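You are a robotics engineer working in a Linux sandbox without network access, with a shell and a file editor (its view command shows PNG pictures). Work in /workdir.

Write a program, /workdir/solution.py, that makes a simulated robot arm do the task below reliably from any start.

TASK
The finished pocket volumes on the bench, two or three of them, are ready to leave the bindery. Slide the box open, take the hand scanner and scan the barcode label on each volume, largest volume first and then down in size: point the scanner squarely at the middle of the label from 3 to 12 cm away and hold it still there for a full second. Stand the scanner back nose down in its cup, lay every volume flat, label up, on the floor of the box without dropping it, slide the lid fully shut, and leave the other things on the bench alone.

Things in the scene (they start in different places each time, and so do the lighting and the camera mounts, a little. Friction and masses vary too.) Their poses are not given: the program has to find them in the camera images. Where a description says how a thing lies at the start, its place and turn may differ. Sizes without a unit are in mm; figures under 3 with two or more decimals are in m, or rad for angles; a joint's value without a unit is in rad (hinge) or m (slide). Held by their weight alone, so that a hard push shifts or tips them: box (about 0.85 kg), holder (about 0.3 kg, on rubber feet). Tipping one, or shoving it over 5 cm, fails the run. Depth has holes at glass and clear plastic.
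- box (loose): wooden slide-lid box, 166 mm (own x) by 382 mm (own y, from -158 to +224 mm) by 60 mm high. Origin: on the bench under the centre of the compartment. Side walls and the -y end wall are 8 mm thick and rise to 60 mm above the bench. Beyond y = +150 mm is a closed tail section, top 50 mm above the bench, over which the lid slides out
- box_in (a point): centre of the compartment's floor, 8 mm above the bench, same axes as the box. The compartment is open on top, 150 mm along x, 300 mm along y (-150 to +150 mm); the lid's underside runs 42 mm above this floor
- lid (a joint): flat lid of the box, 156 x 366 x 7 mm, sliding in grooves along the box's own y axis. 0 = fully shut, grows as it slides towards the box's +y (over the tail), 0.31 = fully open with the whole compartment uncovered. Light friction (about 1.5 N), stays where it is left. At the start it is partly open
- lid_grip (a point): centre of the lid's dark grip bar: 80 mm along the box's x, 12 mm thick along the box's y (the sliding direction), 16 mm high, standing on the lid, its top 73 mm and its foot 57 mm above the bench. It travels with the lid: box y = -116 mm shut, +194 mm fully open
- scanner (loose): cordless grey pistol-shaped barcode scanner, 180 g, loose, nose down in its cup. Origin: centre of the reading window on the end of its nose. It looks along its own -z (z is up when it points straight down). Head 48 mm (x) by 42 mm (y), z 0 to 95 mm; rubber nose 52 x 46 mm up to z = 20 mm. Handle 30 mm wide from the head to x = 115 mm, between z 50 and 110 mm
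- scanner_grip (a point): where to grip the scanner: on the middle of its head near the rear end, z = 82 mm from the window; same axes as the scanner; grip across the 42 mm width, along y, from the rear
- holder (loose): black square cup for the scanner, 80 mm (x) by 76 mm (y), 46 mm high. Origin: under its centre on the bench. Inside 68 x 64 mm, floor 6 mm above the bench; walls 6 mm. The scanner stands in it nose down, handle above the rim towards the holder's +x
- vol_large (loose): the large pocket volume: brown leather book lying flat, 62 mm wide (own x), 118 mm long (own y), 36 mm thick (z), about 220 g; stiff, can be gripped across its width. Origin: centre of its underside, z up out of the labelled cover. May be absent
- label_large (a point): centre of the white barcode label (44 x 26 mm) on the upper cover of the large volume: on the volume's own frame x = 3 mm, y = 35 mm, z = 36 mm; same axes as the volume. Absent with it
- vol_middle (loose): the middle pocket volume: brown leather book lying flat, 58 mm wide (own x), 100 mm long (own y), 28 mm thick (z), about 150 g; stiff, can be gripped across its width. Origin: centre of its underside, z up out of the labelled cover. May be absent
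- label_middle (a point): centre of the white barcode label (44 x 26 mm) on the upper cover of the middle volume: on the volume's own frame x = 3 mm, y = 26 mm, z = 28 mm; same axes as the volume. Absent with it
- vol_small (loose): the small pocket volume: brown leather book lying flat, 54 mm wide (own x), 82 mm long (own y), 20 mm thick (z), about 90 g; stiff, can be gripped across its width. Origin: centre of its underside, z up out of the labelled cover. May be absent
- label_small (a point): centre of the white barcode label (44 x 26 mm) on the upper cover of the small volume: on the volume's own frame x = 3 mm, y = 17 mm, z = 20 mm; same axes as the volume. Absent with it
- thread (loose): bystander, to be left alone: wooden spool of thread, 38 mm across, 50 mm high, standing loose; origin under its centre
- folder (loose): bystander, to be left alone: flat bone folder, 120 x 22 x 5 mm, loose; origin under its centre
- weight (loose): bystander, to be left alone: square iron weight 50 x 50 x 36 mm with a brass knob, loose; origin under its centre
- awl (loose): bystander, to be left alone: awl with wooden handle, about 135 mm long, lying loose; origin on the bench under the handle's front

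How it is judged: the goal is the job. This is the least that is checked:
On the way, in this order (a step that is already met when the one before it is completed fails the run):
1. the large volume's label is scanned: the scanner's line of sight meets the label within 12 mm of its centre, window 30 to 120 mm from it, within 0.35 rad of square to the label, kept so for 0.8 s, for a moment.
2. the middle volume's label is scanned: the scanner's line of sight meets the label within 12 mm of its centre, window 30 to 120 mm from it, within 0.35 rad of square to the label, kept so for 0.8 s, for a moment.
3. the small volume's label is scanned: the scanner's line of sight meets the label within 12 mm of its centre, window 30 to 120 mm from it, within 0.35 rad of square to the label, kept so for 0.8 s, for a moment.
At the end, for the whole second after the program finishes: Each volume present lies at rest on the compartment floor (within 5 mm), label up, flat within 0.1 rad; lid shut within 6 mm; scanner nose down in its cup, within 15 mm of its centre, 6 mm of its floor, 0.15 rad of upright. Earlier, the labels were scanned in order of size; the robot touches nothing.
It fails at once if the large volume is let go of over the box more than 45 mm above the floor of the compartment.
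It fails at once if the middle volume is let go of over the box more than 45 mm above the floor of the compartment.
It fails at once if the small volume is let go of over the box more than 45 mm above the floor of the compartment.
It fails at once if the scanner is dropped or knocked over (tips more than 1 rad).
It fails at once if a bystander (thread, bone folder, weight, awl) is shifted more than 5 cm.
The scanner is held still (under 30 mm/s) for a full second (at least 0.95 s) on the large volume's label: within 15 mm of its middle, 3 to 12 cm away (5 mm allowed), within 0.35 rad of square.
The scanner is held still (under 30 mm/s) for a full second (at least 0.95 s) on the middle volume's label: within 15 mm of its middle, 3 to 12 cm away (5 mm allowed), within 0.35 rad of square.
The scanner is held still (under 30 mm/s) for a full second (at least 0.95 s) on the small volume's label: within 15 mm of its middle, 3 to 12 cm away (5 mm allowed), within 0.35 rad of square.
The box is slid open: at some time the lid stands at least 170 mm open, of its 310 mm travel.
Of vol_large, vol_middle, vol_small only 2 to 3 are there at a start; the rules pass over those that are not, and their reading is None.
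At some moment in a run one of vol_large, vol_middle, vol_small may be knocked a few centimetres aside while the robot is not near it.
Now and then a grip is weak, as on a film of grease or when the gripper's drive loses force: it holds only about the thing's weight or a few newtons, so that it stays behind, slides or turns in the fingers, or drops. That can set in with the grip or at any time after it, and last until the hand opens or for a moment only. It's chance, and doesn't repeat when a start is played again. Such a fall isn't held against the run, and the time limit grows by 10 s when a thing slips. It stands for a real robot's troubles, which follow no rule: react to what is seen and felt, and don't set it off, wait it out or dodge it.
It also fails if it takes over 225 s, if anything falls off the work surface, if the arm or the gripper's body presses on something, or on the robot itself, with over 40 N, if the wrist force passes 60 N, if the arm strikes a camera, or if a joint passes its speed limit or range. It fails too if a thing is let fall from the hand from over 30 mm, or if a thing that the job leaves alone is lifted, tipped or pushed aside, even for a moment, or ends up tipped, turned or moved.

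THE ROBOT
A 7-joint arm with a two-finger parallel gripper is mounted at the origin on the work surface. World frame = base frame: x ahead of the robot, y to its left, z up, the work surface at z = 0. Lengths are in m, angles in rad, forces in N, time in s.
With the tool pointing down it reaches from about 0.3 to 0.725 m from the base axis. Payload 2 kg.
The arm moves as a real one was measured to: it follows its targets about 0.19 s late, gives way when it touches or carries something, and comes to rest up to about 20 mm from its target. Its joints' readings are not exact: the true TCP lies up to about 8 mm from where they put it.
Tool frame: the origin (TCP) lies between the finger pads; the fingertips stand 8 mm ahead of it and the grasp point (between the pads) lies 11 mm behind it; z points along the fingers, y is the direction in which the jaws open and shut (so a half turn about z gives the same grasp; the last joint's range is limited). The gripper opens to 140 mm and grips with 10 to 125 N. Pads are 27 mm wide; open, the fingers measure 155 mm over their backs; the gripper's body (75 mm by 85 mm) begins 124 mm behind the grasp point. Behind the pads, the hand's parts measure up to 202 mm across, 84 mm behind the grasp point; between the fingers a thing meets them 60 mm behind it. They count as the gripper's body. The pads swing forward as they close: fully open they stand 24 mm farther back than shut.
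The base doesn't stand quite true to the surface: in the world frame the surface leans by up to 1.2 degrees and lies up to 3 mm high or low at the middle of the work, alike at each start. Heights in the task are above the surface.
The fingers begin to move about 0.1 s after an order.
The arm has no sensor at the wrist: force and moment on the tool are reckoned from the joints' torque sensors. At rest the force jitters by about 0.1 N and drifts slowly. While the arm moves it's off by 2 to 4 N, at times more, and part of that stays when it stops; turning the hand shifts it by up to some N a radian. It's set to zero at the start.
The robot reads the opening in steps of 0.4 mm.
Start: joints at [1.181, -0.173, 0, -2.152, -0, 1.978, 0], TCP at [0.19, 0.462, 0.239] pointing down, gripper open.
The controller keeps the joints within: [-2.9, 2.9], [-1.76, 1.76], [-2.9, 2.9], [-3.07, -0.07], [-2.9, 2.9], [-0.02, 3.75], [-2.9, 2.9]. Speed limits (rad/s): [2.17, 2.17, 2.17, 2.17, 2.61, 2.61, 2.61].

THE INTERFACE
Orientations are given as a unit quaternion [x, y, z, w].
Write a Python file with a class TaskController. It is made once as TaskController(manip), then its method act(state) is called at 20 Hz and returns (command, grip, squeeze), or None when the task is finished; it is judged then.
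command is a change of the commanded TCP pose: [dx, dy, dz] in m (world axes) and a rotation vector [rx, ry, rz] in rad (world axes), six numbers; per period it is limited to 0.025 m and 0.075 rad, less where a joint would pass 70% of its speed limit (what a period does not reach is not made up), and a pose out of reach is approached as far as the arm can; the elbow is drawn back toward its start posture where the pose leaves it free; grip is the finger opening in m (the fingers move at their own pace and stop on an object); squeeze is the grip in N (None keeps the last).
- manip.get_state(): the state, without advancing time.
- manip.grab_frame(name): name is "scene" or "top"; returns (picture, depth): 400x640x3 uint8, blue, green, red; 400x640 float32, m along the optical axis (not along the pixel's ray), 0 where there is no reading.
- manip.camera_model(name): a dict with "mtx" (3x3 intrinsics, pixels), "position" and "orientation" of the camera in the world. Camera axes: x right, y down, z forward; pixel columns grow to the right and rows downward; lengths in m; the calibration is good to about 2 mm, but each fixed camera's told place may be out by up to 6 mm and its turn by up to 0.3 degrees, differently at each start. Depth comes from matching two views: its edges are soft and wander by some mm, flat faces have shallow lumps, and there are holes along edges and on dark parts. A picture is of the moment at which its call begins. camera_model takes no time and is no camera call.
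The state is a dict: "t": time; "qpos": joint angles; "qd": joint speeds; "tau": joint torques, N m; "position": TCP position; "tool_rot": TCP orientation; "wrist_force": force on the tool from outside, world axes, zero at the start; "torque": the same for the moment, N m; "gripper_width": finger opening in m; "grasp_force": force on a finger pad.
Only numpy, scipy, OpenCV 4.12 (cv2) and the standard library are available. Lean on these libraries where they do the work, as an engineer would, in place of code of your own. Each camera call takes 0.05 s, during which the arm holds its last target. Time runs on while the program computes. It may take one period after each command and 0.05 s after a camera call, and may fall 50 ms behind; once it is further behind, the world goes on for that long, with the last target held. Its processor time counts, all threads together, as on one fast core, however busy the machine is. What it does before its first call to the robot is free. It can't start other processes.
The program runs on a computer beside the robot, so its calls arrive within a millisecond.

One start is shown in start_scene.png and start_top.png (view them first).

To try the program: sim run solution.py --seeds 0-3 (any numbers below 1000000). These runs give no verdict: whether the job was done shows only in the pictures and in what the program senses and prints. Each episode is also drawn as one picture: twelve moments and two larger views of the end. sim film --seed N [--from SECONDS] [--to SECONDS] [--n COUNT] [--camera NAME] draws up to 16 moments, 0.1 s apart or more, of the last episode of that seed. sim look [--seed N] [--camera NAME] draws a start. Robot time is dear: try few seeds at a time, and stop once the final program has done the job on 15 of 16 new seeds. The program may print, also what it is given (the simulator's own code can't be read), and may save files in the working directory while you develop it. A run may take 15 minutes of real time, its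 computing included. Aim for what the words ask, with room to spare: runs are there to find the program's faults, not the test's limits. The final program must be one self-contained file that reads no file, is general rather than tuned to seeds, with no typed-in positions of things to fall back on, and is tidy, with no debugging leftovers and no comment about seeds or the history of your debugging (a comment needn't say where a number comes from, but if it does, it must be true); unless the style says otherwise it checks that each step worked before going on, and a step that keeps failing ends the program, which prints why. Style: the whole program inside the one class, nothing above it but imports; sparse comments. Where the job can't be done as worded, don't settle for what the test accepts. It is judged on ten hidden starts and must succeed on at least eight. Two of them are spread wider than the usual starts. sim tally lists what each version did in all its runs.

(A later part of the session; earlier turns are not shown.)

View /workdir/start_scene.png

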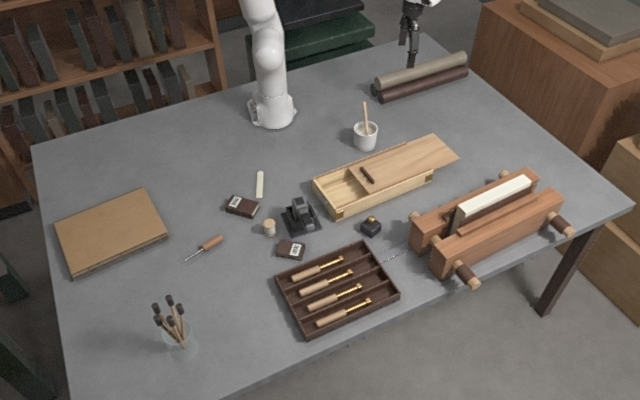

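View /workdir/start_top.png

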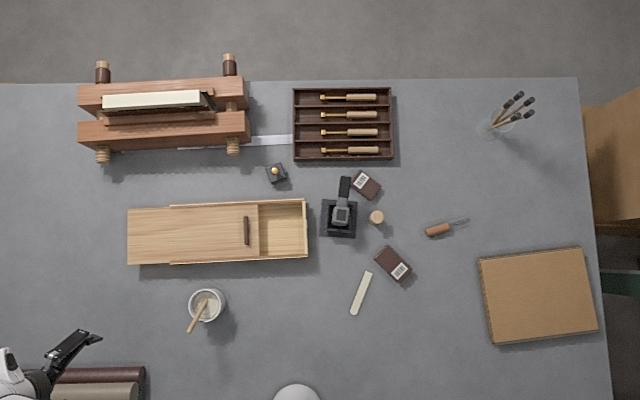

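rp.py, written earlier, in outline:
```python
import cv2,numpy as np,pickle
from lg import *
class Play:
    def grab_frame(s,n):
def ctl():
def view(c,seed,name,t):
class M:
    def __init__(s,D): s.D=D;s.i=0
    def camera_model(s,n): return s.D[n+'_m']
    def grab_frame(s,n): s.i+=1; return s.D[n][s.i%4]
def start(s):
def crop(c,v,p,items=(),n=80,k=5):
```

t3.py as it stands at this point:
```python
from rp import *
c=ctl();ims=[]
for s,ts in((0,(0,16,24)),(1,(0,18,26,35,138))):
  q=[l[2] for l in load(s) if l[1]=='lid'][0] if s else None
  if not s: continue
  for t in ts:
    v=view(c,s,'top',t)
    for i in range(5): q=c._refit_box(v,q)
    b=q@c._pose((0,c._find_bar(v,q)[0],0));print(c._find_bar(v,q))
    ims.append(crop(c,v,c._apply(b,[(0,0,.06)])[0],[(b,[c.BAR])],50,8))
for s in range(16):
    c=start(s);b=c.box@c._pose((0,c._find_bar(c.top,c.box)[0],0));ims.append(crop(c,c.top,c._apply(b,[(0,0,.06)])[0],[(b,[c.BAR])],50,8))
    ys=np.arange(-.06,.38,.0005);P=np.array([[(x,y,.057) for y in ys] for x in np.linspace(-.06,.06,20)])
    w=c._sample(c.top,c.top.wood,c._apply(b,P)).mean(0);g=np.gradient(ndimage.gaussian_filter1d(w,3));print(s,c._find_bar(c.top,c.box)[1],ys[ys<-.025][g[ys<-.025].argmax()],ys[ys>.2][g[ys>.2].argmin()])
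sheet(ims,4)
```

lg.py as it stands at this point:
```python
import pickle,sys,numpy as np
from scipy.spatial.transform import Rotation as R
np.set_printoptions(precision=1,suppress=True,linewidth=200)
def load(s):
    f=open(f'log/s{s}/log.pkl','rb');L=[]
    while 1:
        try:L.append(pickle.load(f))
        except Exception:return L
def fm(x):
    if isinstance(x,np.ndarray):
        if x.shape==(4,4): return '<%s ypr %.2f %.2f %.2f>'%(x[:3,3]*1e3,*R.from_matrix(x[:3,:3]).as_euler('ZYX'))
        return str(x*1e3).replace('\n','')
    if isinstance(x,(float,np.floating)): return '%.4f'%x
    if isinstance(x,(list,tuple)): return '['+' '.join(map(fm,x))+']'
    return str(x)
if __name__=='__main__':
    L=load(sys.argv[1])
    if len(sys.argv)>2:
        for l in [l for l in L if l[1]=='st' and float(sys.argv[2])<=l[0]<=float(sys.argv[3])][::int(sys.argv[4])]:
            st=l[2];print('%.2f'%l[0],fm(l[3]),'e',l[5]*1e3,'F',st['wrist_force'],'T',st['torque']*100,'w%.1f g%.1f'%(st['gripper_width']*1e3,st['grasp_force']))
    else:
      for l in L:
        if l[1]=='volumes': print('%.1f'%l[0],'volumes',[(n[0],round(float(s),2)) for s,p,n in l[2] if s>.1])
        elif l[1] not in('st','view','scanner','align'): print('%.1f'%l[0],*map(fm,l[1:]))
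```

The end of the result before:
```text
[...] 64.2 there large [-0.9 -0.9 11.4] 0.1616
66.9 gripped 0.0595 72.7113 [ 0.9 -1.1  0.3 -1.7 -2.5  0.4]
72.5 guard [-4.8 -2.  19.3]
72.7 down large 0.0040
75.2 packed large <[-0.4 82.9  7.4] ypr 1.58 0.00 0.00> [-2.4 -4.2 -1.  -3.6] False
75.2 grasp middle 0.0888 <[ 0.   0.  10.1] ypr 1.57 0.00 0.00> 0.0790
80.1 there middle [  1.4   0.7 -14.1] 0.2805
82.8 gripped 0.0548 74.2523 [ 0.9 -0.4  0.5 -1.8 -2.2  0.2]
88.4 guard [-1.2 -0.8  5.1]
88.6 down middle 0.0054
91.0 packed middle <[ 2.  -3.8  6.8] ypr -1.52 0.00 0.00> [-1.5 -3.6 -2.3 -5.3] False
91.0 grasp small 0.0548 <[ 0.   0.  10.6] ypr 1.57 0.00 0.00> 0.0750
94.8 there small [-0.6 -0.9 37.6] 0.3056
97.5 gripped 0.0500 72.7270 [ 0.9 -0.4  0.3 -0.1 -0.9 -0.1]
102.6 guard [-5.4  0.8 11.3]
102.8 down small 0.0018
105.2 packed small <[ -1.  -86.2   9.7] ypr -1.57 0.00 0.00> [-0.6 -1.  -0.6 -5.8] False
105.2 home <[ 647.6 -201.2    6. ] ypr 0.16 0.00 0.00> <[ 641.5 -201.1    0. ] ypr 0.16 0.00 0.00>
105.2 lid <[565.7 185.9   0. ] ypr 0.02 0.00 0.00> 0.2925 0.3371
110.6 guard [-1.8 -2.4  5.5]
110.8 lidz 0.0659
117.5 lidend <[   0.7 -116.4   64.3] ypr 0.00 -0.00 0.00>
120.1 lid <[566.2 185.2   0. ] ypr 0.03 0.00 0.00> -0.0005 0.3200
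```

```bash
cd /workdir; cat > t3.py <<'E'
from rp import *
c=ctl();ims=[]
for s in range(4):
    l=[l for l in load(s) if l[1]=='lid'][-1];v=view(c,s,'top',l[0]);q=l[2];b=q@c._pose((0,-.116,0))
    ims.append(crop(c,v,c._apply(b,[(0,0,.06)])[0],[(b,[c.BAR,c.LID])],50,8))
    ims.append(crop(c,v,c._apply(b,[(0,.33,.06)])[0],[(b,[c.BAR,c.LID])],80,5))
for s,t in((2,64.5),(0,105),(3,105),(1,118)):
    v=view(c,s,'top',t);q=[l for l in load(s) if l[1]=='lid'][1][2];ims.append(crop(c,v,q[:3,3],[],100,4))
    c._trace=lambda a,m:print([(n[0],round(float(s),2)) for s,p,n in m if s>.05]);c._find_volumes(v)
    v.colour=np.dstack([v.yellow<.16,v.leather>.04,v.light<.95])*1.7;ims.append(crop(c,v,q[:3,3],[],100,4))
sheet(ims,4)
E
python3 t3.py; python3 lg.py 0 70.1 73.3 2;  python3 lg.py 2 72.8 74.3 2
```

View /workdir/pics/g.png

```text
[('l', 0.2), ('m', 0.13), ('s', 0.16), ('l', 0.25), ('m', 0.4), ('s', 0.27), ('m', 0.23), ('s', 0.41)]
[('m', 0.19), ('s', 0.24), ('l', 0.22), ('m', 0.17), ('s', 0.15), ('l', 0.23), ('m', 0.24), ('s', 0.19)]
[('l', 0.22), ('m', 0.15), ('s', 0.06), ('l', 0.19), ('m', 0.24), ('s', 0.18), ('m', 0.2), ('s', 0.24)]
[('m', 0.21), ('s', 0.26), ('l', 0.22), ('m', 0.27), ('s', 0.21), ('l', 0.27), ('m', 0.21), ('s', 0.21)]
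70.10 <[ 521.8 -406.7   10.4] ypr 0.30 -0.00 -0.00> e [ 0.2 -0.5 -0.3  0.1  0.1 -0.1] F [ 2.9 -0.1 -0.6] T [  1.2 -34.4 -13.9] w78.8 g0.0
70.20 <[ 521.7 -406.8   10.3] ypr 0.30 0.00 -0.00> e [ 0.3 -0.4 -0.2  0.1  0.  -0.1] F [ 2.7 -1.7 -1. ] T [-28.6 -29.7 -14.6] w62.3 g0.0
70.30 <[ 521.7 -406.7   10.1] ypr 0.30 0.00 0.00> e [ 0.3 -0.5 -0.  -0.2 -0.1 -0. ] F [ 2.2 -2.   0. ] T [-28.3 -20.5 -11.5] w61.9 g0.0
70.40 <[ 522.2 -407.    10.8] ypr 0.30 -0.00 -0.00> e [-0.2 -0.1 -0.7  0.8  0.9  0. ] F [ 4.3 -2.3  0.1] T [-50.6 -75.5 -20. ] w54.8 g74.2
70.50 <[ 522.8 -407.6   11.2] ypr 0.30 -0.00 -0.00> e [-0.7  0.4 -1.1  1.8  2.2  0.2] F [ 2.3 -0.5 -0.9] T [ -4.6 -28.3 -10.6] w54.8 g73.8
70.60 <[ 522.7 -407.6   10.7] ypr 0.30 -0.00 -0.00> e [-0.6  0.4 -0.6  1.6  1.8  0.2] F [ 2.6 -0.4  4.1] T [  5.3 -26.  -15.1] w54.8 g74.0
70.70 <[ 522.6 -407.5   10.4] ypr 0.30 -0.00 -0.00> e [-0.6  0.4 -0.3  1.5  1.5  0.1] F [ 2.6 -2.3  1.6] T [-36.  -33.  -13.4] w57.9 g4.9
70.80 <[ 522.6 -407.5   10.3] ypr 0.30 -0.00 -0.00> e [-0.6  0.3 -0.2  1.5  1.3  0. ] F [ 1.9 -2.5  1.3] T [-37.  -22.3 -10.6] w57.9 g3.5
70.90 <[ 522.6 -407.5   10.2] ypr 0.30 -0.00 -0.00> e [-0.5  0.3  0.3  1.5  1.2  0. ] F [ 2.1 -3.   1.2] T [-50.1 -24.2  -9.6] w57.9 g3.4
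71.00 <[ 523.  -408.    10.7] ypr 0.30 -0.00 -0.00> e [-1.   0.8  3.4  2.5  1.8 -0.1] F [ 1.6 -1.  -0.6] T [ -9.9 -11.3  -9.8] w57.9 g2.8
71.10 <[ 525.3 -409.9   15. ] ypr 0.30 -0.00 -0.01> e [-3.2  2.7  8.4  7.2  6.4 -0.5] F [ 1.  -0.2 -1.8] T [ 2.5  3.4 -4.5] w57.9 g2.5
71.20 <[ 527.  -411.1   26.8] ypr 0.30 -0.01 -0.01> e [-5.   3.9 11.3  8.4  8.1 -0.7] F [ 1.6 -0.  -5.3] T [-5.6 -4.8 -7.5] w57.9 g3.3
71.30 <[ 527.7 -411.2   47. ] ypr 0.30 -0.01 -0.01> e [-5.7  4.1  8.1  6.4  7.6 -0.8] F [ 2.2 -2.5 -2.5] T [-43.9 -14.8  -7.8] w23.6 g0.0
71.40 <[ 527.4 -410.1   70.8] ypr 0.30 -0.01 -0.01> e [-5.5  4.   0.1  4.8  8.8  0.1] F [ 2.5 -2.3 -0.7] T [-42.  -21.6 -11.1] w0.0 g0.0
71.50 <[ 526.7 -406.3   90.6] ypr 0.29 -0.01 -0.01> e [-5.3  4.4 -8.5  4.1 10.9  1.8] F [ 1.7 -3.   0.2] T [-54.5 -11.1  -9.8] w0.0 g0.0
71.60 <[ 525.9 -397.9   99.3] ypr 0.28 -0.01 -0.01> e [ -5.5   5.4 -12.    2.4  12.1   3. ] F [ 2.7 -2.9  2. ] T [-45.4 -35.2 -14. ] w0.0 g0.0
71.70 <[ 520.8 -381.3   95.7] ypr 0.27 -0.00 0.01> e [-2.2  3.6 -7.3 -8.4 -1.   3.1] F [ 1.1 -3.8  0.8] T [-57.7  -2.7  -7.1] w0.0 g0.0
71.80 <[ 516.4 -359.3   86.9] ypr 0.26 0.01 0.02> e [  0.1   1.    1.7 -16.6 -15.4   1.7] F [ 1.8 -3.8 -1.7] T [-66.  -20.  -12.3] w0.0 g0.0
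71.90 <[ 515.4 -334.1   79.9] ypr 0.24 0.02 0.02> e [ -1.6  -0.6   8.9 -15.5 -20.4  -0.6] F [ 0.9 -3.5  0.6] T [-44.6  -1.1  -3.4] w0.0 g0.0
72.00 <[ 515.5 -305.6   78.9] ypr 0.23 0.02 0.01> e [ -4.8  -2.   10.2 -10.4 -18.3  -2.7] F [ 1.9 -4.2 -1.1] T [-68.2 -18.6  -8.1] w0.0 g0.0
72.10 <[ 514.  -273.9   84.3] ypr 0.21 0.01 0.01> e [ -6.7  -3.5   5.   -6.1 -13.5  -3.9] F [ 4.3 -2.1 -1. ] T [-36.5 -57.6 -19.3] w0.0 g0.0
72.20 <[ 509.3 -240.2   92.2] ypr 0.18 0.01 0.00> e [-5.8 -4.5 -2.6 -3.4 -8.7 -3.8] F [ 3.2 -3.4  1.1] T [-52.2 -38.8 -15.3] w0.0 g0.0
72.30 <[ 502.  -205.2   97.9] ypr 0.15 0.01 0.00> e [-2.5 -5.  -8.  -1.6 -5.5 -3. ] F [ 2.3 -2.  -0.7] T [-39.3 -26.3 -13.1] w0.0 g0.0
72.40 <[ 493.7 -169.2   98.7] ypr 0.13 0.00 0.00> e [ 1.8 -5.1 -8.6  0.1 -4.9 -2.3] F [ 3.5 -2.4 -0.9] T [-35.9 -44.4 -18.7] w0.0 g0.0
72.50 <[ 485.9 -132.4   95.6] ypr 0.10 0.01 -0.00> e [ 5.4 -5.1 -5.1  1.7 -6.7 -2.4] F [ 2.2 -3.9 -0.8] T [-66.8 -23.3 -15.7] w0.0 g0.0
72.60 <[479.8 -96.   91.5] ypr 0.07 0.01 -0.00> e [ 7.3 -4.6 -0.6  4.5 -9.5 -3.5] F [ 2.5 -3.2  0. ] T [-48.2 -31.6 -17.8] w0.0 g0.0
72.70 <[475.6 -60.9  89.3] ypr 0.05 0.01 -0.01> e [  7.3  -3.1   1.9   8.8 -11.   -5. ] F [ 2.5 -3.  -0.4] T [-46.9 -33.9 -17.4] w0.0 g0.0
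72.80 <[473.  -27.7  90. ] ypr 0.02 0.01 -0.01> e [ 5.8 -0.6  1.5 14.3 -9.5 -6.3] F [ 3.  -4.  -1.2] T [-60.  -39.  -18.7] w0.0 g0.0
72.90 <[470.9   3.8  92.5] ypr -0.00 0.00 -0.02> e [ 4.   2.1 -0.8 19.9 -5.3 -6.8] F [ 3.1 -3.2  0. ] T [-48.5 -37.6 -17.8] w0.0 g0.0
73.00 <[468.4  34.9  95.1] ypr -0.03 -0.00 -0.02> e [ 2.8  3.2 -3.1 20.4 -0.  -5.3] F [ 4.3 -3.3 -1.7] T [-55.7 -54.1 -22.9] w0.0 g0.0
73.10 <[464.9  64.9  96.4] ypr -0.05 -0.00 -0.02> e [ 3.   2.9 -4.1 17.   2.8 -3.2] F [ 2.9 -2.  -0.3] T [-30.6 -30.6 -16.4] w0.0 g0.0
73.20 <[460.8  91.4  96.8] ypr -0.07 -0.01 -0.01> e [ 4.   2.9 -4.3 14.3  4.3 -1.8] F [ 2.7 -3.7 -0.3] T [-59.3 -30.2 -20.9] w0.0 g0.0
73.30 <[456.8 113.   97.1] ypr -0.09 -0.01 -0.01> e [ 5.4  4.1 -4.4 13.9  6.8 -0.6] F [ 0.2 -3.5 -0.6] T [-58.8  14.1  -9.5] w0.0 g0.0
72.84 <[ 512.7 -221.7   10.1] ypr 0.56 -0.00 0.00> e [ 0.1 -0.6  0.  -1.4  1.5  0. ] F [-0.6 -0.8  0.8] T [  9.    5.1 -11. ] w62.3 g0.0
72.94 <[ 512.9 -221.4   10. ] ypr 0.56 -0.00 0.00> e [-0.1 -0.9  0.1 -2.4  2.   0.6] F [-1.  -2.   1.2] T [  1.9   6.1 -14. ] w61.9 g0.0
73.04 <[ 513.7 -221.5   10.8] ypr 0.56 -0.00 0.00> e [-0.8 -0.8 -0.7 -2.7  4.1  1.8] F [ 1.3 -0.6  2.2] T [-22.  -59.8  -9.4] w54.8 g74.0
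73.14 <[ 514.6 -221.9   11.3] ypr 0.56 -0.01 -0.00> e [-1.7 -0.4 -1.2 -3.   6.   2.4] F [-0.9 -1.  -2.5] T [  8.4   4.9 -10.3] w54.8 g73.7
73.24 <[ 514.5 -221.7   10.7] ypr 0.56 -0.01 0.00> e [-1.6 -0.6 -0.6 -4.   5.8  3. ] F [-0.9 -1.   0.7] T [ 3.9 21.  -6.1] w54.8 g73.4
73.34 <[ 514.5 -221.6   10.5] ypr 0.56 -0.01 0.00> e [-1.6 -0.6 -0.4 -4.9  5.9  3.4] F [-1.  -2.2 -0.3] T [-11.7  15.2 -14.6] w55.9 g46.9
73.44 <[ 514.5 -221.6   10.4] ypr 0.56 -0.01 0.00> e [-1.6 -0.7 -0.3 -5.8  6.2  4. ] F [-1.4 -2.   1.1] T [ -8.7  14.9 -15.2] w56.3 g41.6
73.54 <[ 514.5 -221.6   10.5] ypr 0.56 -0.01 0.00> e [-1.7 -0.7  0.1 -6.3  6.6  4.3] F [-2.5 -2.   1.6] T [  3.9  23.7 -20.1] w56.3 g41.4
73.64 <[ 514.9 -221.8   10.7] ypr 0.56 -0.01 0.00> e [-2.  -0.5  3.4 -4.8  6.5  3.8] F [-1.5 -2.  -2.2] T [ 12.7  16.9 -15.3] w56.3 g41.2
73.74 <[ 516.6 -222.6   13.7] ypr 0.56 -0.01 -0.00> e [-3.8  0.3  9.7 -0.5  8.   2. ] F [-2.3 -1.1 -3.4] T [  6.5   8.6 -19.5] w56.3 g40.2
73.84 <[ 518.  -222.9   23.9] ypr 0.56 -0.00 -0.00> e [-5.2  0.6 14.   0.5  5.5  0.3] F [-1.1 -1.2 -2.7] T [  3.9   6.1 -12. ] w54.4 g77.4
73.94 <[ 519.1 -222.9   42.9] ypr 0.56 -0.00 -0.00> e [-6.3  0.7 11.9 -1.1  3.2 -0.4] F [-1.5 -2.4 -2. ] T [  6.1  -0.7 -22.1] w54.4 g77.4
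74.04 <[ 519.9 -222.2   66.8] ypr 0.56 -0.01 -0.00> e [-7.   1.5  3.7 -2.1  5.7  1.3] F [ 1.1 -1.6 -0.8] T [-11.2   9.7   2.6] w54.4 g77.4
74.14 <[ 519.6 -217.1   88. ] ypr 0.54 -0.01 -0.00> e [-6.5  3.  -6.2 -1.5 10.   5.1] F [-2.2 -2.  -1. ] T [ -6.4  10.1 -15.4] w54.4 g77.5
74.24 <[ 519.6 -204.5   99.3] ypr 0.51 -0.01 -0.00> e [ -5.9   4.6 -12.3  -0.8  12.1   6.4] F [-0.6 -2.   1.6] T [-29.    8.   -6.2] w54.4 g77.5
```

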